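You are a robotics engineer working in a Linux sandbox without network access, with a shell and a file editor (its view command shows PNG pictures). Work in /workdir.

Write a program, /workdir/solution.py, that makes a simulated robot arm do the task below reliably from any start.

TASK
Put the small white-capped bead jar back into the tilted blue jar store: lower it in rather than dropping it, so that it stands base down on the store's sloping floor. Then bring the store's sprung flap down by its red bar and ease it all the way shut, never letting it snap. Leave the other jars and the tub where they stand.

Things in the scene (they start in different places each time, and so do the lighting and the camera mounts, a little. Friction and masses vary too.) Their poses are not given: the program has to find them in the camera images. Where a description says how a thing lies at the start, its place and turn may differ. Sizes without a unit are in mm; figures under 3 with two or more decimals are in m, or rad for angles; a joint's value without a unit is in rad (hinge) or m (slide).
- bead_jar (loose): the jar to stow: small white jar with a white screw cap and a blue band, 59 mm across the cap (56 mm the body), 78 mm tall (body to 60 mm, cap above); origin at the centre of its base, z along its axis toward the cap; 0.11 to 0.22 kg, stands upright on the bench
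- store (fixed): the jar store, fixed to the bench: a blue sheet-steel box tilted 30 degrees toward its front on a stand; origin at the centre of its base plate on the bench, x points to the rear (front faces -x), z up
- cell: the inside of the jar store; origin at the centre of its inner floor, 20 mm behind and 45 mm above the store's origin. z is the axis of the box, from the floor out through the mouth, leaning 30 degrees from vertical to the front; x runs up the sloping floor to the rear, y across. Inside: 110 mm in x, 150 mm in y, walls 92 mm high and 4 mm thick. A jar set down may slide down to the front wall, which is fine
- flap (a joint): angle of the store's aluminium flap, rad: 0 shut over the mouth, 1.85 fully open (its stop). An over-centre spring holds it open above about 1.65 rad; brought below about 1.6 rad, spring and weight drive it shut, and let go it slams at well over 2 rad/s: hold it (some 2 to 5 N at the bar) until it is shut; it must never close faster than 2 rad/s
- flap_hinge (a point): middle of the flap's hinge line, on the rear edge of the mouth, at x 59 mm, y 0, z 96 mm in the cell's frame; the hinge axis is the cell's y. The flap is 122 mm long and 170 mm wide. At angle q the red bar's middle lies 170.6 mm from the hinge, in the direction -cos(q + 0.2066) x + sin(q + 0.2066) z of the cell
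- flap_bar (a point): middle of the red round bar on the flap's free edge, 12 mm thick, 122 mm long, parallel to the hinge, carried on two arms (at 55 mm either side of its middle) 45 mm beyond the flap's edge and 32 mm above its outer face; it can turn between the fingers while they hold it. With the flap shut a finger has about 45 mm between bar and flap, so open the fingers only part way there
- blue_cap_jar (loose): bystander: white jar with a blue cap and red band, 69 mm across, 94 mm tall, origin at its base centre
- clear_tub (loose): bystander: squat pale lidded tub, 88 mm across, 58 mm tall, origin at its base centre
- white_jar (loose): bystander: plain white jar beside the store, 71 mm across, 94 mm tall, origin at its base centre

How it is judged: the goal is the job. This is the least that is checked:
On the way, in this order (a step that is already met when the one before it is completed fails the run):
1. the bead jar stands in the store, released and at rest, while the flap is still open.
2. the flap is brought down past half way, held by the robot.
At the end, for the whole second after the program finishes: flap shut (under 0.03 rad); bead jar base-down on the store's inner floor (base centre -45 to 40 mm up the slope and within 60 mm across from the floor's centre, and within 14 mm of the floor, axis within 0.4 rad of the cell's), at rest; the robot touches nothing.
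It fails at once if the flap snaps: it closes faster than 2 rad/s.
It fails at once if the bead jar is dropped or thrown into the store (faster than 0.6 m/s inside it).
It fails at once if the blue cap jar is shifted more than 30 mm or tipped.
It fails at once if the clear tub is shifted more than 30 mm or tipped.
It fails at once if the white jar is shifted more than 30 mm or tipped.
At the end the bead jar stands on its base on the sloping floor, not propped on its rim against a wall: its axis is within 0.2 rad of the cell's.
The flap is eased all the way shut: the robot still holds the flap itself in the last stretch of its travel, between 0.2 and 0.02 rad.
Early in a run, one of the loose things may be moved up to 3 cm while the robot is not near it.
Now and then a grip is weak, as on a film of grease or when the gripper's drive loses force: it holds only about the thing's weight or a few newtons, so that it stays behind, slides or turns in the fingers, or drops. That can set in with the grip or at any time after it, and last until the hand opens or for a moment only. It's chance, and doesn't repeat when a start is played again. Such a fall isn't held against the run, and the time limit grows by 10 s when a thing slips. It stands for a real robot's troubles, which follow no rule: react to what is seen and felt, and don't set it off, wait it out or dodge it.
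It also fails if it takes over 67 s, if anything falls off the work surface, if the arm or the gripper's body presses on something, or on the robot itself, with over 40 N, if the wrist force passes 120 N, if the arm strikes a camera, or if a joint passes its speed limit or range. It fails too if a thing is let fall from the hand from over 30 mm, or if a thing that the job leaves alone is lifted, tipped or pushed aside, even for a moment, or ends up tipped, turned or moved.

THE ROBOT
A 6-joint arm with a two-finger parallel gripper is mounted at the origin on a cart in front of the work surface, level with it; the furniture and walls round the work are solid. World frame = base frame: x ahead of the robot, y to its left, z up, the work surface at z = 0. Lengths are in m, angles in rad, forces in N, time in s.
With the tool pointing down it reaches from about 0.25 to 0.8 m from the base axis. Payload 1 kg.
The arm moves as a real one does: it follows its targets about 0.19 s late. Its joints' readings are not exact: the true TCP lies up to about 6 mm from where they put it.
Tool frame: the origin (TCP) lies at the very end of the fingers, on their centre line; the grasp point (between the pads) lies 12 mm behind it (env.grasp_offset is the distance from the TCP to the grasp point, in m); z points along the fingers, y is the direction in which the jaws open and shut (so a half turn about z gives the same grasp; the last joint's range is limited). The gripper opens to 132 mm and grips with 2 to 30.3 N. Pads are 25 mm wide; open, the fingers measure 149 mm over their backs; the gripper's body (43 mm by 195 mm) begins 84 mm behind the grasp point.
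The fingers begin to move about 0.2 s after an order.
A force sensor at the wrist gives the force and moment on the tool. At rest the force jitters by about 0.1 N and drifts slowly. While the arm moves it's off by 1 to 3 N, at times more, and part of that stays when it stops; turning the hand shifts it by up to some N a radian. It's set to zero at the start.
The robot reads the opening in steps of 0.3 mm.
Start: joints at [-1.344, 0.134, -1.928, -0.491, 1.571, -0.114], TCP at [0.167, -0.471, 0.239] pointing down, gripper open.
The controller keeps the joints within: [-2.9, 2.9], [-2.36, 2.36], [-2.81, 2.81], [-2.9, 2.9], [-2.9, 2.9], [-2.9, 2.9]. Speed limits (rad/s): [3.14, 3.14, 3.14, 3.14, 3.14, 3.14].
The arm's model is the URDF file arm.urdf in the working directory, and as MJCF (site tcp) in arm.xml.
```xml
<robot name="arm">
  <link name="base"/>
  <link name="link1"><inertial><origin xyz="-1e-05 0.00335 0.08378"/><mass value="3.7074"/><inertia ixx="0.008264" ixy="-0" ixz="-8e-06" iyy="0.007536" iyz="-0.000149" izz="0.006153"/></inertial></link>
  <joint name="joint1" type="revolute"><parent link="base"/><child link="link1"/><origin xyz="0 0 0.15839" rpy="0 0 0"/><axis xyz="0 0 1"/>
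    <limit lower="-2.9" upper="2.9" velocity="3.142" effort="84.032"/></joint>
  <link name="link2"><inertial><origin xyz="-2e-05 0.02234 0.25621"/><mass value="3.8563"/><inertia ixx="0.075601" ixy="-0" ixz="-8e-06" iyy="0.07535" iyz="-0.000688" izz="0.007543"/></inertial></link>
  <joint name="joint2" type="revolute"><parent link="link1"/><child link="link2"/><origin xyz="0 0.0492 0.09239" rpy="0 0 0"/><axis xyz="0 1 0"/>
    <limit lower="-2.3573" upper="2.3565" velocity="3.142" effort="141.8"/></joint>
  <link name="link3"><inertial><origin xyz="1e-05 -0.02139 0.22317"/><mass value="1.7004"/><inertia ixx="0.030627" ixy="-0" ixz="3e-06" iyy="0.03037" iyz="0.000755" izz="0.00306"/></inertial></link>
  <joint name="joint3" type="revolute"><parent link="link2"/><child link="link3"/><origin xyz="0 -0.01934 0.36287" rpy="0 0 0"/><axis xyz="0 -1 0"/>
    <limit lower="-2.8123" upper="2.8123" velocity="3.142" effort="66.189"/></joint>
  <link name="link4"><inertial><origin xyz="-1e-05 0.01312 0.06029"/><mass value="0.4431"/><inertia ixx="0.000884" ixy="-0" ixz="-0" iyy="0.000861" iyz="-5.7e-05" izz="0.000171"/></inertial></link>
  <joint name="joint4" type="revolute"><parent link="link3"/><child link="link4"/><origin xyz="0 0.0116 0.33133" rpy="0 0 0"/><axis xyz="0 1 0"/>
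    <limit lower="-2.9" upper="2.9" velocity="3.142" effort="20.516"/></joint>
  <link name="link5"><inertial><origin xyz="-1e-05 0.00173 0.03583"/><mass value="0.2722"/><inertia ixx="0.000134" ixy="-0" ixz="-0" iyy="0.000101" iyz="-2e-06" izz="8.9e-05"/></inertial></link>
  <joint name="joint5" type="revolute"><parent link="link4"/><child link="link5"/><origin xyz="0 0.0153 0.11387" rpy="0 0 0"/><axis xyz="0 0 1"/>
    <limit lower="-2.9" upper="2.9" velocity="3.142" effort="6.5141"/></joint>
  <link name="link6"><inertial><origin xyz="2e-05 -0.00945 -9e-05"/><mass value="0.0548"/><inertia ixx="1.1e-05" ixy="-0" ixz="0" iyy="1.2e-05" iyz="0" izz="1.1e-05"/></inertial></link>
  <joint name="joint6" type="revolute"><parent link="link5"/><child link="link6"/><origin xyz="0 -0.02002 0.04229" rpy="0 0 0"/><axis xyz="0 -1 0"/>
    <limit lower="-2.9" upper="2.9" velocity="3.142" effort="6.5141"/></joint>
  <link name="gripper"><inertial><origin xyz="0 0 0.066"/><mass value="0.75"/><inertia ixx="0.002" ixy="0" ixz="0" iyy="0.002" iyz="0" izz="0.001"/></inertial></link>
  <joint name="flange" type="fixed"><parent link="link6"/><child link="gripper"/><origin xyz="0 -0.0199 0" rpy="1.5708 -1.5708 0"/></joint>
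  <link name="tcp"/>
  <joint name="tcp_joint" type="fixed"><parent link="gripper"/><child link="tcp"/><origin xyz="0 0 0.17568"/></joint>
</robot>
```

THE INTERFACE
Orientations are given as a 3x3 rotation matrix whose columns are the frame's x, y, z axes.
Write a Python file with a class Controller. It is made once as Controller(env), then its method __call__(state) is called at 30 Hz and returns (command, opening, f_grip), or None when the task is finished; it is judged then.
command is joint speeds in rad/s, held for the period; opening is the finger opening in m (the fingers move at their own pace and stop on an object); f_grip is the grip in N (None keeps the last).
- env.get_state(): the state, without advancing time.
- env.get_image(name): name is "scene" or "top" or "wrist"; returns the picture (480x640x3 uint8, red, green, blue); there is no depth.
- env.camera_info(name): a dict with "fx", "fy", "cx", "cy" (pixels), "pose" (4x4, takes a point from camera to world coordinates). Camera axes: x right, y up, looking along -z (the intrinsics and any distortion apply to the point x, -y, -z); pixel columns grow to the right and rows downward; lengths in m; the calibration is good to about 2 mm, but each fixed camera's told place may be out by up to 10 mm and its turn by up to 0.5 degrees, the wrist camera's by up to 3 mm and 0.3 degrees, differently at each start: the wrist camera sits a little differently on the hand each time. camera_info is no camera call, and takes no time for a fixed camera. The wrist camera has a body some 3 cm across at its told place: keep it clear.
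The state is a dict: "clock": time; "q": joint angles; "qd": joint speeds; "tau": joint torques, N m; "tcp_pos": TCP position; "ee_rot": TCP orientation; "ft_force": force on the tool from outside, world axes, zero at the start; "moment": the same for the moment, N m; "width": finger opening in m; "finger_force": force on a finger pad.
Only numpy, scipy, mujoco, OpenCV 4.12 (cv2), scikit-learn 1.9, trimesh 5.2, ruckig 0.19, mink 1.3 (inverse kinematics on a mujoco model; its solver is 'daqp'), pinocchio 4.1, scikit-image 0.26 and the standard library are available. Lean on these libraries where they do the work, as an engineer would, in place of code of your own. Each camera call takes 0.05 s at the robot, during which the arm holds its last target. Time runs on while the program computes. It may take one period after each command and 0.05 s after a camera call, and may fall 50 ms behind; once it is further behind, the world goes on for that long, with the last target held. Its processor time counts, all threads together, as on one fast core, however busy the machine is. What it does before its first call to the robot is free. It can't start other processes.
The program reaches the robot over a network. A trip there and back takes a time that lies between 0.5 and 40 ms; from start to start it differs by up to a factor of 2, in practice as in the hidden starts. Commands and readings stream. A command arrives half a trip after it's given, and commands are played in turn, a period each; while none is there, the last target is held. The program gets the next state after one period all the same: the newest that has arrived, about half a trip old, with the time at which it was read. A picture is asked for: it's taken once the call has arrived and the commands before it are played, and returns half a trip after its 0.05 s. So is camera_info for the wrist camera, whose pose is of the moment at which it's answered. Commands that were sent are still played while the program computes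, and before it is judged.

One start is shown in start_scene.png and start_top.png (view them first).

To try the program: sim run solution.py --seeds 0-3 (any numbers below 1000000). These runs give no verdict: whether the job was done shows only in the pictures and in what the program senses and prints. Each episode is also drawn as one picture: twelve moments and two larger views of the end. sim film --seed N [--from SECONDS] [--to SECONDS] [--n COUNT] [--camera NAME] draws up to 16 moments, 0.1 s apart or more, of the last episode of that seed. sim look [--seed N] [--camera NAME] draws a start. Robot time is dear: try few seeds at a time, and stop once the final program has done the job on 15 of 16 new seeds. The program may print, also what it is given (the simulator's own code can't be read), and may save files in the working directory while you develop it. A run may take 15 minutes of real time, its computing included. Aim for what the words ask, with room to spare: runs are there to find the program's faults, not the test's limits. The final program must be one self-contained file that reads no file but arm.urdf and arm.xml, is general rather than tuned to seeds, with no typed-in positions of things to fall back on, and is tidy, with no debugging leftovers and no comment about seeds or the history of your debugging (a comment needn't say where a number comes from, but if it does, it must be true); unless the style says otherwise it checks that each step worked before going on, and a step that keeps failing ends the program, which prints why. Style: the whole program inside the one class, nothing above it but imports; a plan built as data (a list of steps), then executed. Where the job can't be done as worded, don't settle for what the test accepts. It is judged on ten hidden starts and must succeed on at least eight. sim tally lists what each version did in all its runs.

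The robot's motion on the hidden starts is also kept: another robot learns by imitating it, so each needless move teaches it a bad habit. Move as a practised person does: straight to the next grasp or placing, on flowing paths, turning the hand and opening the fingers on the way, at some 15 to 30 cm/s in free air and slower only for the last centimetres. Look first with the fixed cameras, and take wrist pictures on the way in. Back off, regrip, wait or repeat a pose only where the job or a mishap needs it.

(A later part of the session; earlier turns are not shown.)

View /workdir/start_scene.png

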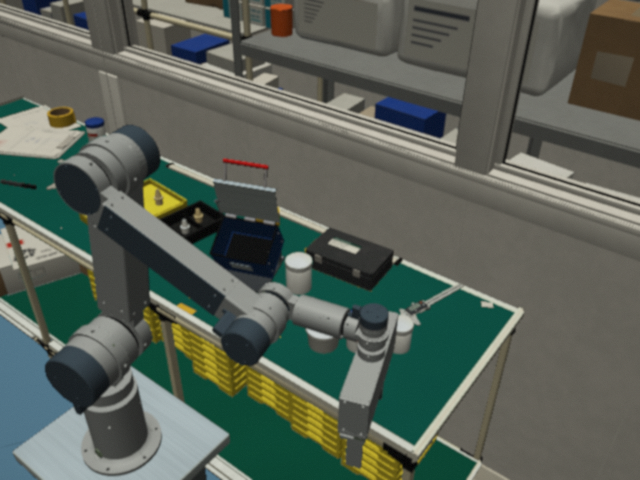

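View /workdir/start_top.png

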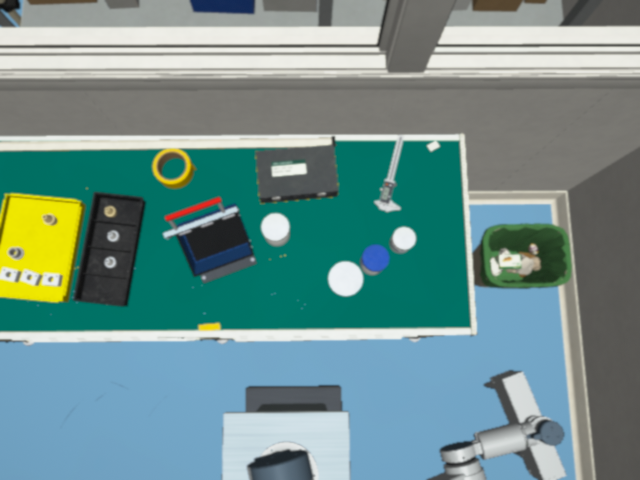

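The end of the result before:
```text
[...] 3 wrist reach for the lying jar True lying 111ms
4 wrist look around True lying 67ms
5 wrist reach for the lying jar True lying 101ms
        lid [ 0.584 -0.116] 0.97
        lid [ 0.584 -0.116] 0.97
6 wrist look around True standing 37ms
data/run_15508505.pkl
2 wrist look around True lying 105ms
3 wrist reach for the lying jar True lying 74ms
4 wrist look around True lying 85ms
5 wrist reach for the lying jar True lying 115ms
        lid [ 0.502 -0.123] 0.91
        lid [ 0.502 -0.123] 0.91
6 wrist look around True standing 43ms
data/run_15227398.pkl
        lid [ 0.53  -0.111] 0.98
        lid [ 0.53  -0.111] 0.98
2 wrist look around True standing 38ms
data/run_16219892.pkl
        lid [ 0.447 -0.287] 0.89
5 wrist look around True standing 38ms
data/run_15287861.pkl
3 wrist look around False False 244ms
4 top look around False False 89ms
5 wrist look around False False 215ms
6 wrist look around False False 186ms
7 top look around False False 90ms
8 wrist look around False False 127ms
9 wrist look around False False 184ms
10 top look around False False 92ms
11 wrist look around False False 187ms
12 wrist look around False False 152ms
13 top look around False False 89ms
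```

```bash
cd /workdir && cat solution.py
```

```bash
cd /workdir && cat dev/redo.py; echo ------; cat dev/wrap.py; ls data | tail -50
```

```text
from collections import Counter, deque, namedtuple
from itertools import combinations, product

import cv2
import mink
import mujoco
import numpy as np
import ruckig
from scipy.optimize import minimize
from scipy.spatial.transform import Rotation


class Controller:
    """Stows the bead jar in the tilted store, then eases the flap shut.

    A hand pose is (x, y, z, yaw, tilt, spin): the fingers point down, leaning
    by tilt toward the heading yaw, and are turned by spin about their own axis.
    A frame is a 4x4 matrix. The bead jar's frame lies at the centre of the top
    of its cap, with z along its axis. Steps are generators that yield once a
    control period.
    """

    Step = namedtuple("Step", "name action guard", defaults=[None])
    View = namedtuple("View", "image projection hand")
    Lid = namedtuple("Lid", "radius height colour")

    class Setback(Exception):
        """A step did not work; the message says why."""

    class Leg:
        """A rest-to-rest motion along path(0..1). Legs that overlap add up."""

        def __init__(self, path, length, speed):
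            limits = ruckig.InputParameter(1)
            limits.target_position = [length]
            limits.max_velocity = [speed]
            limits.max_acceleration = [0.8]
            limits.max_jerk = [5.0]
            self.profile = ruckig.Trajectory(1)
            ruckig.Ruckig(1).calculate(limits, self.profile)
            self.path, self.length = path, length
            self.left = self.profile.duration
            self.reached = path(0.0)

        def advance(self, period):
            """Return the change of pose over one period."""
            self.left = max(self.left - period, 0.0)
            travel = self.profile.at_time(self.profile.duration - self.left)[0][0]
            before, self.reached = self.reached, self.path(travel / self.length)
            return self.reached - before

    PERIOD = 1 / 30
    MAX_FAILURES, MAX_PLANS = 3, 14

    JAR = Lid(0.0295, 0.078, "white")
    JAR_BODY_RADIUS = 0.028
    JAR_CAP_HEIGHT = 0.018
    BYSTANDERS = {
        "blue cap jar": Lid(0.0345, 0.094, "blue"),
        "clear tub": Lid(0.044, 0.058, "white"),
        "white jar": Lid(0.0355, 0.094, "white"),
    }
    CELL_ORIGIN = (0.020, 0.0, 0.045)
    CELL_TILT = np.pi / 6
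    CELL_SIZE = (0.110, 0.150, 0.092)
    HINGE = np.array([0.059, 0.0, 0.096])
    BAR_RADIUS, BAR_PHASE, BAR_LENGTH = 0.1706, 0.2066, 0.122
    FLAP_OPEN, FLAP_OVER_CENTRE = 1.85, 1.65

    SPEED, ENTRY_SPEED, FLAP_SPEED, TOUCH_SPEED = 0.28, 0.18, 0.15, 0.018
    JOINT_SPEED = 2.5
    TURN_LEVER = 0.17                 # m of travel that take as long as a radian of turn
    BLEND = 0.5                       # s by which consecutive legs overlap
    GRIP_FORCE, TOUCH_FORCE = 30.0, 4.0
    WIDE_OPEN, JAR_OPENING, BAR_OPENING = 0.132, 0.088, 0.042
    JAR_DEPTH = 0.050                 # how far the fingertips reach past the cap's top
    BAR_DEPTH = 0.022                 # and past the bar's axis
    LOOK_HEIGHT, CARRY_HEIGHT = 0.15, 0.19
    HOVER = (-0.008, 0.0, 0.17)       # the fingertips over the mouth, in the cell's frame
    SEAT_X = -0.020                   # leaves the jar just short of the front wall
    PALM_EDGE = (0.025, 0.0, -0.102)  # in the tool's frame; the wrist camera cannot see past it
    LID_MATCH = 0.55                  # the least score of a lid in a wrist view

    def __init__(self, env):
        self.env = env
        self.model = mujoco.MjModel.from_xml_path("arm.xml")
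        self.arm = mink.Configuration(self.model)
        self.tcp_task = mink.FrameTask("tcp", "site", 1.0, 0.3)
        self.joint_limits = [mink.ConfigurationLimit(self.model)]

        self.state = env.get_state()
        self.joints = self.state["q"].copy()
        self.arm.update(self.joints)
        hand = self._frame(self.state["tcp_pos"], self.state["ee_rot"])
        self.hand_in_camera = np.linalg.inv(env.camera_info("wrist")["pose"]) @ hand
        heading = np.arctan2(*self.state["ee_rot"][1::-1, 0])
        self.pose = np.r_[self.state["tcp_pos"], heading, 0.0, 0.0]
        self.goal = self.pose.copy()
        self.legs = []
        self.opening = self.WIDE_OPEN
        self.forces = deque(maxlen=10)

        self.first_view = None    # the top view from before anything moved
        self.survey_corrected = False
        self.cell = None
        self.bystanders = {}
        self.jar = None
        self.held = None          # the jar's frame in the hand's, while gripped
        self.situation = None     # how the jar lies: a key of the plans
        self.flap = self.FLAP_OPEN
        self.camera_offset = 0.0  # the wrist camera's error along the jaws' travel
        self.run = self._execute()

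    def __call__(self, state):
        self.state = state
        self.forces.append(state["ft_force"])
        try:
            next(self.run)
        except StopIteration:
            return None
        for leg in self.legs:
            self.pose = self.pose + leg.advance(self.PERIOD)
        self.legs = [leg for leg in self.legs if leg.left > 0]
        self._solve_arm(self.arm, self.pose, 2)
        speeds = (self.arm.q - self.joints) / self.PERIOD
        speeds /= max(1.0, np.abs(speeds).max() / self.JOINT_SPEED)
        self.joints = self.joints + speeds * self.PERIOD
        return speeds, self.opening, self.GRIP_FORCE

    # ------------------------------------------------------------------ plan

    def _plan(self):
        """List the steps that lead on from the present situation."""
        step = self.Step
        look = [step("look around", self._look_around)]
        grip = [step("grip the jar", self._grip_jar)]
        put_down = [
            step("set the jar on the bench", self._set_on_bench, self._check_jar_held),
            *look,
        ]
        stow = [
            step("carry the jar", self._carry_jar, self._check_jar_held),
            step("lower the jar", self._lower_jar, self._check_jar_held),
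            step("release the jar", self._release_jar),
        ]
        shut = [
            step("reach for the bar", self._reach_bar),
            step("grip the bar", self._grip_bar),
            step("ease the flap shut", self._ease_flap, self._check_bar_held),
            step("let go of the bar", self._release_bar),
        ]
        plans = {
            None: [step("survey the bench", self._survey)],
            "lost": look,
            "standing": [step("reach for the jar", self._reach_jar), *grip, *stow, *shut],
            "stowed": shut,
            "stowed, bar missed": [step("draw back", self._draw_back), *shut],
            "slipped in the hand": put_down,
            "lying": [step("reach for the lying jar", self._reach_lying_jar), *grip, *put_down],
            "askew in the store": [step("reach into the store", self._reach_into_store),
                                   *grip, *put_down],
        }
        return plans[self.situation]

    def _execute(self):
        """Run the plan; plan anew when it runs out or a step fails."""
        failures = Counter()
        for _ in range(self.MAX_PLANS):
            for step in self._plan():
                try:
                    for _ in step.action():
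                        yield
                        if step.guard:
                            step.guard()
                except self.Setback as setback:
                    print(f"'{step.name}' failed: {setback}.")
                    failures[step.name] += 1
                    if failures[step.name] == self.MAX_FAILURES:
                        print(f"Giving up: '{step.name}' keeps failing.")
                        return
                    self._take_stock()
                    yield
                    break
            if self.situation == "done":
                print("The jar stands in the store and the flap is shut.")
                return
        print(f"Giving up: after {self.MAX_PLANS} plans the jar is still {self.situation}.")

    def _take_stock(self):
        """Stop, and say what is still known after a failed step."""
        self._halt()
        if self.situation in ("stowed", "stowed, bar missed"):
            self.situation = "stowed, bar missed"
        elif self.situation is not None:
            self.situation = "slipped in the hand" if self._has_jar() else "lost"

    # ----------------------------------------------------------- jar steps

    def _survey(self):
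        """Find the store and the four loose things in the top view."""
        view = self.first_view = self._take_view("top")
        bar = self._apply(self._cell_frame(np.zeros(3), 0.0), self._bar_in_cell(self.FLAP_OPEN))
        found = self._find_bar(view, self._frame((0, 0, bar[2])))
        if found is None:
            raise self.Setback("the flap's red bar is not in view")
        middle, along = found
        yaw = np.arctan2(-along[0], along[1])
        if middle @ self._heading(yaw) < 0:
            yaw -= np.copysign(np.pi, yaw)
        self.cell = self._cell_frame(middle * (1, 1, 0) - bar[0] * self._heading(yaw), yaw)
        self.jar = self._search_bench(view, self.JAR, [])
        if self.jar is None:
            raise self.Setback("the bead jar is not in view")
        for name, lid in self.BYSTANDERS.items():
            frame = self._search_bench(view, lid, [self.jar, *self.bystanders.values()])
            if frame is not None:
                self.bystanders[name] = frame
        self.situation = "standing"
        yield from ()

    def _reach_jar(self):
        """Swing over the standing jar, correct from the wrist view, come down."""
        grasp = self._choose_upright_grasp()
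        yield from self._move(self._at_height(grasp, self.LOOK_HEIGHT), lead=0.25)
        yield from self._look(self._track_jars, "the jar is not where it was seen")
        grasp[:2] = self.jar[:2, 3]
        if self._clearance(grasp, self.JAR_OPENING) < 0.010:
            grasp = self._choose_upright_grasp()
        self.opening = self.JAR_OPENING
        yield from self._move(self._at_height(grasp, self.LOOK_HEIGHT), lead=0.35)
        yield from self._descend(grasp, "the fingers met something beside the jar")

    def _grip_jar(self):
        yield from self._close_fingers(0.2)
        self.held = np.linalg.inv(self._hand_frame(self.goal)) @ self.jar
        self._check_jar_held()

    def _carry_jar(self):
        """Lift the jar and bring it over the mouth, measuring both on the way."""
        hover = self._in_cell(self.HOVER)
        lifted = self._at_height(self.goal, self.CARRY_HEIGHT)
        yield from self._move(lifted, lead=self.BLEND)
        # The hand finishes turning before its wide body comes abreast of the flap.
        back = lifted[:3] - hover[:3]
        via = hover.copy()
        via[:3] += back * min(1.0, 0.19 / np.linalg.norm(back))
        rear = self._heading(hover[3])
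        via[:3] -= rear * max(0.0, (via[:3] - hover[:3]) @ rear)
        yield from self._move(via, lead=self.BLEND)
        yield from self._move(hover, lead=0.2)
        yield from self._look(
            lambda view: self._locate_cell(view) and self._locate_held_jar(view),
            "the store's mouth and the held jar cannot both be made out",
            vantage=self._shifted(hover, -0.035 * self.cell[:3, 0]))

    def _lower_jar(self):
        """Lower the jar along the cell's axis until its base meets the floor."""
        turn = self._turn_in_hand()
        if not -0.24 < turn < 0.12:
            raise self.Setback("the jar has turned in the fingers")
        seat = self._in_cell((self.SEAT_X, 0.0, self.JAR.height))
        seat[4] -= turn
        seat[:3] -= self._hand_frame(seat)[:3, :3] @ self.held[:3, 3]
        axis = self.cell[:3, 2]
        above = self._in_cell(self.HOVER)
        above[4] = seat[4]
        yield from self._move(above, lead=self.BLEND)
        yield from self._touch_down(seat, -axis)
        view = self._take_view("wrist")
        self._locate_held_jar(view)
        if not self._is_seated(view.hand @ self.held, 0.25):
            raise self.Setback("the jar is not standing on the store's floor")
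        # The jaws centre the jar, so any offset seen is the camera's own.
        self.camera_offset = np.clip(self.held[1, 3], -0.004, 0.004)

    def _release_jar(self):
        """Open, draw the hand out of the store and see that the jar stands."""
        yield from self._open_fingers(0.080)
        yield from self._move(self._in_cell((self.SEAT_X, 0.0, 0.225)), lead=0.5)
        yield from self._look(
            lambda view: self._locate_jar_in_store(view) and self.situation == "stowed",
            "the jar is not standing in the store")

    # ---------------------------------------------------------- flap steps

    def _reach_bar(self):
        """Come round in front of the bar, correct from the wrist view, move in."""
        self.opening = self.BAR_OPENING
        grasp = self._choose_bar_grasp()
        fingers, jaws = self._hand_frame(grasp)[:3, [2, 1]].T
        standoff = self._shifted(grasp, -0.065 * fingers)
        yield from self._move(standoff, lead=0.15)
        error = self._bar_error(grasp)
        if error is None:
            self.flap = 0.0 if self.flap else self.FLAP_OPEN
            raise self.Setback("the bar is not where it should be")
        shift = jaws * (error @ jaws - self.camera_offset)
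        self.cell[:3, 3] += shift
        # Err toward the side on which the flap is free to give.
        shift += self._closing_direction(self.flap) * (0.002 if self.flap else -0.002)
        yield from self._move(self._shifted(standoff, shift), lead=self.BLEND)
        yield from self._descend(self._shifted(grasp, shift), "the fingers met the flap")

    def _grip_bar(self):
        yield from self._close_fingers(0.09)
        if not 0.005 < self.state["width"] < 0.020:
            raise self.Setback("the fingers have not closed on the bar")

    def _ease_flap(self):
        """Lead the bar down its arc until the flap is felt to meet the rim."""
        unloaded = np.median(self.forces, axis=0)
        start = self.flap
        if start == 0.0:
            # It fell shut by itself: raise it again, to bring it down by hand.
            start = 1.2
            yield from self._swing_flap(0.0, start, unloaded, 0.0)
        yield from self._swing_flap(start, 0.06, unloaded, 0.2)
        closing = self._closing_direction(0.0)
        for _ in self._move(self._shifted(self.goal, 0.028 * closing), self.TOUCH_SPEED):
            yield
            resistance = (unloaded - np.array(self.forces)[-2:]) @ closing
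            if resistance.min() > 6.0 and self._flap_angle() < 0.15:
                self._stop_at_contact(closing)
                return
        # A weak grip lets the bar slide instead, as the hand goes on past the rim.
        if self._flap_angle() > -0.03:
            raise self.Setback("the flap was not felt to shut")

    def _swing_flap(self, start, end, unloaded, lead):
        """Follow the bar's arc, giving way to force along its radius."""
< truncated lines 331-759 >
...     return np.c_[x / scale, y / scale] @ plane[:3, :2].T + plane[:3, 3]

    @staticmethod
    def _polygon(corners, count, height=0.0):
        """Points along a chain of corners, and the normals to their left."""
        points, normals = [], []
        for start, end in zip(np.array(corners[:-1]), np.array(corners[1:])):
            dx, dy = (end - start) / np.linalg.norm(end - start)
            points += [(*p, height) for p in np.linspace(start, end, count + 2)[1:-1]]
            normals += [(-dy, dx, 0.0)] * count
        return np.array([points, normals])

    @staticmethod
    def _circle(radius, height=0.0):
        """Points round a circle, and the normals toward its centre."""
        angles = np.linspace(0, 2 * np.pi, 47, endpoint=False)
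        outward = np.c_[np.cos(angles), np.sin(angles), 0 * angles]
        return np.array([radius * outward + (0, 0, height), -outward])

    def _match(self, view, shade, outline, frame, search, refine, gap=0.0008, turn_step=0.15):
        """Fit an outline, whose inside has the stronger shade, to a picture.

        Starting from frame, shifts and turns (x, y, z, rx, ry, rz) are tried on a
        grid out to the spans in search; then the axes listed in refine are
        polished. Returns the fitted frame and a score for each point of the
        outline, near 1 where it lies on a clear edge and NaN where it is hidden.
        """
        points, inward = outline
        camera = view.projection @ frame

        def contrast(offsets, gap):
            turns = Rotation.from_rotvec(offsets[:, 3:]).as_matrix()
            probes = np.r_[points + gap * inward, points - gap * inward].T
            seen = (camera[:, :3] @ turns) @ probes
            seen += (offsets[:, :3] @ camera[:, :3].T + camera[:, 3])[:, :, None]
            u, v = (seen[:, :2] / seen[:, 2:]).astype(np.float32).transpose(1, 0, 2)
            inside, outside = np.hsplit(
                cv2.remap(shade, u, v, cv2.INTER_LINEAR, borderValue=np.nan), 2)
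            return inside - outside

        def misfit(values, gap):
            best[refine] = values * steps[refine]
            return -np.nansum(np.tanh(contrast(best[None], gap) / 2)) / len(points)

        steps = np.array([0.003, 0.003, 0.006, turn_step, turn_step, turn_step])
        counts = np.round(np.array(search) / steps)
        grid = np.stack(np.meshgrid(*(np.arange(-n, n + 1) for n in counts)), -1)
        grid = grid.reshape(-1, 6) * steps
        scores = [np.nansum(np.tanh(contrast(part, 0.003)), axis=1)
                  for part in np.array_split(grid, 1 + len(grid) // 1000)]
        best = grid[np.concatenate(scores).argmax()]
        for width, size in ((0.002, 0.8), (gap, 0.4)):
            start = best[refine] / steps[refine]
            simplex = np.vstack([start, start + size * np.eye(len(start))])
            fit = minimize(misfit, start, args=(width,), method="Nelder-Mead",
                           options=dict(initial_simplex=simplex, xatol=0.02, maxfev=200))
            best[refine] = fit.x * steps[refine]
        fitted = frame @ self._frame(best[:3], Rotation.from_rotvec(best[3:]).as_matrix())
        return fitted, np.tanh(contrast(best[None], 2 * gap))[0]

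    @staticmethod
    def _quality(scores):
        """The mean score of the points in view, lowered if over a third are hidden."""
        return np.nansum(scores) / max(np.isfinite(scores).sum(), len(scores) * 2 / 3)

    def _find_lid(self, view, shade, lid, near, span, gap=0.0008):
        """The frame and score of the best level lid of a kind near a point."""
        frame, scores = self._match(view, shade, self._circle(lid.radius),
                                    self._frame((*near[:2], lid.height)),
                                    (span, span, 0, 0, 0, 0), [0, 1], gap)
        return frame, self._quality(scores)

    def _find_jar(self, view, near, search, axes):
        """The frame of the bead jar with its cap toward the wrist camera, or None.

        The cap's top gives the place; the rim of the base, far from it, the lean.
        """
        shade, cap = self._shade(view, "white"), self._circle(self.JAR.radius)
        brightest = np.maximum(shade - 0.68 * np.nanpercentile(shade[::8, ::8], 99), 0)
        rough, _ = self._match(view, brightest, cap, near, search, [0, 1, 2])
        base = self._circle(self.JAR_BODY_RADIUS, -self.JAR.height)
        search = [0.003, 0, 0, *(0.66 * (axis in axes) for axis in (3, 4)), 0]
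        jar, scores = self._match(view, shade, np.concatenate([cap, base], axis=1),
                                  self._frame(rough[:3, 3], near[:3, :3]), search, axes,
                                  turn_step=0.06)
        # Judge by the silhouette: whether the cap's nearer edge shows depends on the light.
        eye = np.linalg.inv(self.hand_in_camera @ np.linalg.inv(view.hand) @ jar)[:3, 3]
        nearer = ((cap[0] - eye) * cap[1]).sum(1)
        silhouette = np.r_[nearer < 0.005, nearer > 0.01]
        return jar if self._quality(scores[silhouette]) > 0.75 else None

    def _blobs(self, view, mask, height, radius):
        """World points within reach where a mask is wide enough for a disc."""
        plane = self._frame((0, 0, height))
        left, right = self._onto_plane(view, plane, [(320, 240), (321, 240)])
        pixel = np.linalg.norm(right - left)
        depth = cv2.distanceTransform(mask.astype(np.uint8), cv2.DIST_L2, 5) * pixel
        cores = (depth > 0.6 * radius) & (depth < 1.6 * radius)
        centres = cv2.connectedComponentsWithStats(cores.astype(np.uint8))[3][1:]
        return [p for p in self._onto_plane(view, plane, centres)
                if p[0] > 0.2 and np.hypot(*p[:2]) < 0.85]

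    def _search_bench(self, view, lid, taken):
        """The frame of a standing thing's lid in the top view, not one of those taken, or None."""
        exposure = np.percentile(view.image[::4, ::4], 99) / 240
        shade = self._shade(view, lid.colour) / (exposure * (3.2 if lid.colour == "white" else 2.0))
        fits = [self._find_lid(view, shade, lid, blob, 0.009, 0.0018)
                for blob in self._blobs(view, shade > 1, lid.height, lid.radius)
                if all(np.linalg.norm(blob[:2] - other[:2, 3]) > lid.radius for other in taken)]
        frame, score = max(fits, key=lambda fit: fit[1], default=(None, 0.0))
        return frame if score > 0.45 else None

    def _track_jars(self, view):
        """Update the standing jar and its near neighbours from a wrist view."""
        shades = {colour: self._shade(view, colour) for colour in ("white", "blue")}
        jar, score = self._find_lid(view, shades["white"], self.JAR, self.jar[:3, 3], 0.054)
        if score < self.LID_MATCH:
            return False
        shifts, seen = [(jar - self.jar)[:3, 3]], {}
        for name, known in self.bystanders.items():
            if np.linalg.norm(known[:2, 3] - jar[:2, 3]) < 0.13:
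                lid = self.BYSTANDERS[name]
                frame, score = self._find_lid(view, shades[lid.colour], lid, known[:3, 3], 0.045)
                if score > self.LID_MATCH:
                    seen[name] = frame
                    shifts.append((frame - known)[:3, 3])
        if not self.survey_corrected:
            self._correct_survey(shifts)
        self.bystanders.update(seen)
        self.jar, self.situation = jar, "standing"
        return True

    def _correct_survey(self, shifts):
        """Apply a shift that two lids share, which is the top camera's error, to all it saw."""
        shared = [(a + b) / 2 for a, b in combinations(shifts, 2) if np.linalg.norm(a - b) < 0.008]
        if shared:
            for frame in (self.cell, *self.bystanders.values()):
                frame[:3, 3] += np.mean(shared, axis=0)
        self.survey_corrected = True

    def _find_bar(self, view, plane):
        """The middle and direction of the red bar, taken to lie in a plane, or None."""
        mask = (self._shade(view, "red") > 1).astype(np.uint8)
        for contour in cv2.findContours(mask, cv2.RETR_EXTERNAL, cv2.CHAIN_APPROX_NONE)[0]:
            if len(contour) < 40:
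                continue
            points = self._onto_plane(view, plane, contour[:, 0])
            middle = points.mean(0)
            axes = np.linalg.svd(points - middle, full_matrices=False)[2]
            length, width, _ = np.ptp(points @ axes.T, axis=0)
            if 0.7 < length / self.BAR_LENGTH < 1.25 and width < 0.025:
                return middle, axes[0]
        return None

    def _bar_error(self, grasp):
        """How far the wrist camera sees the bar from where a grasp expects it, or None."""
        plane = self._hand_frame(grasp) @ self._frame((0, 0, -self.BAR_DEPTH))
        found = self._find_bar(self._take_view("wrist"), plane)
        if found is None or abs((found[0] - plane[:3, 3]) @ plane[:3, 1]) > 0.02:
            return None
        return found[0] - plane[:3, 3]

    def _locate_cell(self, view, span=0.03):
        """Refine the cell's frame from its blue walls, between rim and floor mat."""
        x, y, z = np.array(self.CELL_SIZE) / (2, 2, 1)
        a, b = x - 0.002, y - 0.002
        outline = np.concatenate([
            self._polygon([(x, y), (-x, y), (-x, -y), (x, -y)], 10, z),
            self._polygon([(-x, y), (-x, -y)], 15, z),
            self._polygon([(a, -b), (-a, -b), (-a, b), (a, b), (a, -b)], 10),
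            self._polygon([(-a, -b), (-a, b)], 15)], axis=1)
        yaw = Rotation.from_euler("z", self._cell_yaw()).as_matrix()
        level = self._frame(self.cell[:3, 3], yaw)
        lean = np.linalg.inv(level) @ self.cell
        fitted, scores = self._match(view, self._shade(view, "wall"), outline @ lean[:3, :3].T,
                                     level, (span, span, 0.012, 0, 0, 0), [0, 1, 2, 5])
        if self._quality(scores) < 0.5:
            return False
        self.cell = fitted @ lean
        return True

    def _locate_held_jar(self, view):
        """Measure how the jar sits in the hand; False if its cap is not seen."""
        for depth, search in ((self.JAR_DEPTH - 0.006, (0.012, 0.003, 0.012, 0, 0, 0)),
                              (0.033, (0.024, 0.003, 0.03, 0, 0.6, 0))):
            near = view.hand @ self._frame((0, 0, -depth), np.diag([1, -1, -1]))
            jar = self._find_jar(view, near, search, [0, 1, 2, 4])
            if jar is not None:
                self.held = np.linalg.inv(view.hand) @ jar
                return True
        return False

    def _locate_jar_in_store(self, view):
        """See how the jar lies in the store; False if it is not there."""
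        self._locate_cell(view, 0.015)
        for cap, search in (((-0.024, 0, self.JAR.height), (0.015, 0.015, 0, 0, 0, 0)),
                            ((-0.009, 0, 0.072), (0.024, 0.048, 0.012, 0.6, 0.6, 0))):
            jar = self._find_jar(view, self.cell @ self._frame(cap), search, [0, 1, 2, 3, 4])
            if jar is not None:
                self.jar = jar
                self.situation = "stowed" if self._is_seated(jar, 0.17) else "askew in the store"
                return True
        jar, score = self._find_lying_jar(view, self.cell @ self._frame((-0.01, 0, 0)), 0.045)
        if score > 0.45:
            self.jar, self.situation = jar, "askew in the store"
        return score > 0.45

    def _find_lying_jar(self, view, floor, span, gap=0.0008):
        """The frame and score of the best lying jar near the origin of a floor's frame."""
        end, cap, body = self.JAR.height / 2, self.JAR.radius, self.JAR_BODY_RADIUS
        shade = np.minimum(self._shade(view, "white"), 3.0)
        side = (cap + body) / 2
        corners = np.array([(1, 1), (-1, 1), (-1, -1), (1, -1), (1, 1)]) * (end, side)
        box = self._polygon(corners, 12)
        box[0, :, 2] = np.sqrt(np.maximum(side ** 2 - box[0, :, 1] ** 2, 0))   # round ends
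        middle, scores = self._match(view, shade, box, floor @ self._frame((0, 0, body)),
                                     (span, span, 0, 0, 0, np.pi / 2), [0, 1, 5], gap)
        # The cap's end is the wider one.
        near, far = end - self.JAR_CAP_HEIGHT + 0.002, end - 0.004
        flanks = np.concatenate([self._polygon(line, 8) for line in (
            [(far, cap), (near, cap)], [(near, -cap), (far, -cap)],
            [(-near, body), (-far, body)], [(-far, -body), (-near, -body)])], axis=1)
        ways = [middle @ np.diag([way, way, 1, 1]) for way in (1, -1)]
        middle = max(ways, key=lambda way: self._quality(
            self._match(view, shade, flanks, way, np.zeros(6), [1, 2], gap / 2)[1]))
        cap_up = Rotation.from_euler("y", np.pi / 2).as_matrix()
        return middle @ self._frame((end, 0, 0), cap_up), self._quality(scores)

    def _search_for_jar(self, view):
        """Look for the jar, standing or lying, on all of the bench that is in view."""
        gap, round_enough = (0.0018, 0.88) if view.hand is None else (0.0008, 0.7)
        shade, radius = self._shade(view, "white"), self.JAR_BODY_RADIUS
        blobs = self._blobs(view, shade > 2.2, 2 * radius, radius)
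        places = [p * (1, 1, 0) for p in (self._jar_centre(self.jar), *blobs) if self._is_free(p)]
        fits = [(*self._find_lid(view, shade, self.JAR, p, 0.03, gap), "standing") for p in places]
        fits = [fit for fit in fits if fit[1] > round_enough and self._is_free(fit[0][:3, 3])]
        fits = fits or [(*self._find_lying_jar(view, self._frame(p), 0.021, gap), "lying")
                        for p in places]
        jar, score, situation = max(fits, key=lambda fit: fit[1], default=(None, 0.0, None))
        if score > 0.6:
            self.jar, self.situation = jar, situation
        return score > 0.6

    def _bare_bench(self):
        """A mask of the bench's bare top in the first view."""
        return cv2.medianBlur((self._shade(self.first_view, "bench") > 1).astype(np.uint8), 7)

    def _is_free(self, point):
        """Whether a point is over the bench, and not over the store or a bystander."""
        foot = point * (1, 1, 0)
        u, v, depth = self.first_view.projection @ (*foot, 1.0)
        contours, _ = cv2.findContours(self._bare_bench(), cv2.RETR_EXTERNAL, cv2.CHAIN_APPROX_NONE)
        top = cv2.convexHull(max(contours, key=cv2.contourArea))
        return (cv2.pointPolygonTest(top, (u / depth, v / depth), True) > 3
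                and self._distance_to_things(foot[None]) > 0.003)

    def _free_spots(self):
        """Points of the bare bench, in easy reach, with the most room around them."""
        room = cv2.distanceTransform(self._bare_bench(), cv2.DIST_L2, 5)[::8, ::8]
        rows, columns = np.nonzero(room)
        points = self._onto_plane(self.first_view, np.eye(4), 8 * np.c_[columns, rows])[:, :2]
        reach = np.linalg.norm(points, axis=1)
        room = room[rows, columns] * ((reach > 0.40) & (reach < 0.64) & (points[:, 0] > 0))
        return points[room > 0.6 * room.max()]
```

```text
import sys,pickle,time,numpy as np
sys.path.insert(0,'/workdir');sys.path.insert(0,'dev')
from solution import Controller
np.set_printoptions(precision=3,suppress=True,linewidth=200)
class Env:
    def __init__(s,state): s.state=state
    def get_state(s): return s.state
    def camera_info(s,n): return dict(pose=np.eye(4))
class C(Controller):
    def _quality(s,x):
        s.q=Controller._quality(x);return s.q
    def _take_view(s,n): return s.v
def load(f):
    d=pickle.load(open(f,'rb'));c=C(Env(d['log'][0]));return d,c
def setpic(c,p):
    c.v=c.View(p['im'],p['P'],p['hand'] if p['name']=='wrist' else None);c.cell=p['cell'];c.jar=p['jar'];c.held=p['held']
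if __name__=='__main__':
  for f in sys.argv[1:]:
    d,c=load(f);print(f)
    for i,p in enumerate(d['pics']):
        setpic(c,p);t=time.process_time()
        if p['name']!='wrist':continue
        if p['tag'] in('carry the jar','release the jar'):
            if p['tag'][0]=='c': c.cell=d['pics'][1]['cell'].copy()
            r=c._locate_cell(c.v);print(i,'      cell',r,c.cell[:3,3]*1000,'%.3f %.2f %.0fms'%(c._cell_yaw(),c.q,1e3*(time.process_time()-t)));t=time.process_time()
        if p['held'] is not None:
            r=c._locate_held_jar(c.v);print(i,p['tag'],r,c.held[:3,3]*1000,'%.3f q%.2f'%(c._turn_in_hand(),c.q),'%.0fms'%(1e3*(time.process_time()-t)))
        elif p['tag'] in('release the jar',):
            r=c._locate_jar_in_store(c.v);j=np.linalg.inv(c.cell)@c.jar;print(i,p['tag'],r,c.situation,j[:3,3]*1000,j[:3,2],'q%.2f'%c.q,'%.0fms'%(1e3*(time.process_time()-t)))
------


import os, pickle, time, json
_Base = Controller
class Controller(_Base):
    def __init__(s, env):
        s.log=[]; s.pics=[]; s.cur=''; s.notes=[]
        super().__init__(env)
    def _plan(s):
        def wrap(st):
            def act():
                s.cur=st.name; s.notes.append('%.2f %s'%(s.state['clock'],st.name))
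                yield from st.action()
            return st._replace(action=act)
        return [wrap(x) for x in super()._plan()]
    def _take_view(s,c):
        v=super()._take_view(c)
        s.pics.append(dict(name=c,tag=s.cur,im=v.image,P=v.projection,hand=v.hand,t1=s.state['clock'],fits=[],cell=None if s.cell is None else s.cell.copy(),jar=s.jar,held=s.held))
        return v
    def _match(s,view,shade,outline,*a,**k):
        r=super()._match(view,shade,outline,*a,**k)
        s.pics[-1]['fits'].append((r[0],s._quality(r[1]),outline[0]))
        return r
    def _bar_error(s,g):
        r=super()._bar_error(g); s.notes.append('   bar err %s'%(None if r is None else (1000*r@s._hand_frame(g)[:3,:3]).round(1))); return r
    def _locate_held_jar(s,v):
        r=super()._locate_held_jar(v); s.notes.append('   held %s %s turn %.2f'%(r,(1000*s.held[:3,3]).round(1),s._turn_in_hand())); return r
    def _locate_jar_in_store(s,v):
        r=super()._locate_jar_in_store(v); j=np.linalg.inv(s.cell)@s.jar
        s.notes.append('   instore %s %s cap %s lean %.3f'%(r,s.situation,(1000*j[:3,3]).round(1),np.arccos(min(1,j[2,2])))); return r
    def _locate_cell(s,v,*a):
        c=s.cell.copy(); y=s._cell_yaw(); r=super()._locate_cell(v,*a)
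        s.notes.append('   cell %s %s yaw %.2f shift %s dyaw %.3f score %.2f'%(r,s.cell[:3,3].round(3),y,(1000*(s.cell[:3,3]-c[:3,3])).round(1),s._cell_yaw()-y,s.pics[-1]['fits'][-1][1])); return r
    def _release_bar(s):
        s.notes.append('   shut at %.3f tilt %.2f'%(s._flap_angle(),s.goal[4])); yield from super()._release_bar()
    def inject(s,out): return out
    def __call__(s,state):
        try: out=super().__call__(state)
        except Exception:
            import traceback; traceback.print_exc(); print(traceback.format_exc()); out=None
        s.log.append(dict(state,pose=s.pose.copy(),qt=s.joints.copy(),opening=s.opening,cur=s.cur,flap=s._flap_angle() if s.cell is not None else 0))
        if out is None or state['clock']>76:
            name='data/run_%d.pkl'%(time.time()*1000%1e8)
            print('\n'.join(s.notes)); print(name)
            pickle.dump(dict(log=s.log,pics=s.pics,cell=s.cell),open(name,'wb'))
            return None
        return s.inject(out)
probe0.pkl
probe1.pkl
probe2.pkl
probe3.pkl
run_14786906.pkl
run_14807772.pkl
run_14970747.pkl
run_14974275.pkl
run_14995309.pkl
run_14996597.pkl
run_15127276.pkl
run_15127337.pkl
run_15127998.pkl
run_15129129.pkl
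run_15227398.pkl
run_15260090.pkl
run_15287861.pkl
run_15302675.pkl
run_15508505.pkl
run_15525279.pkl
run_15544160.pkl
run_15594098.pkl
run_15594400.pkl
run_15610374.pkl
run_15641239.pkl
run_15843142.pkl
run_16051008.pkl
run_16219892.pkl
survey0.pkl
```

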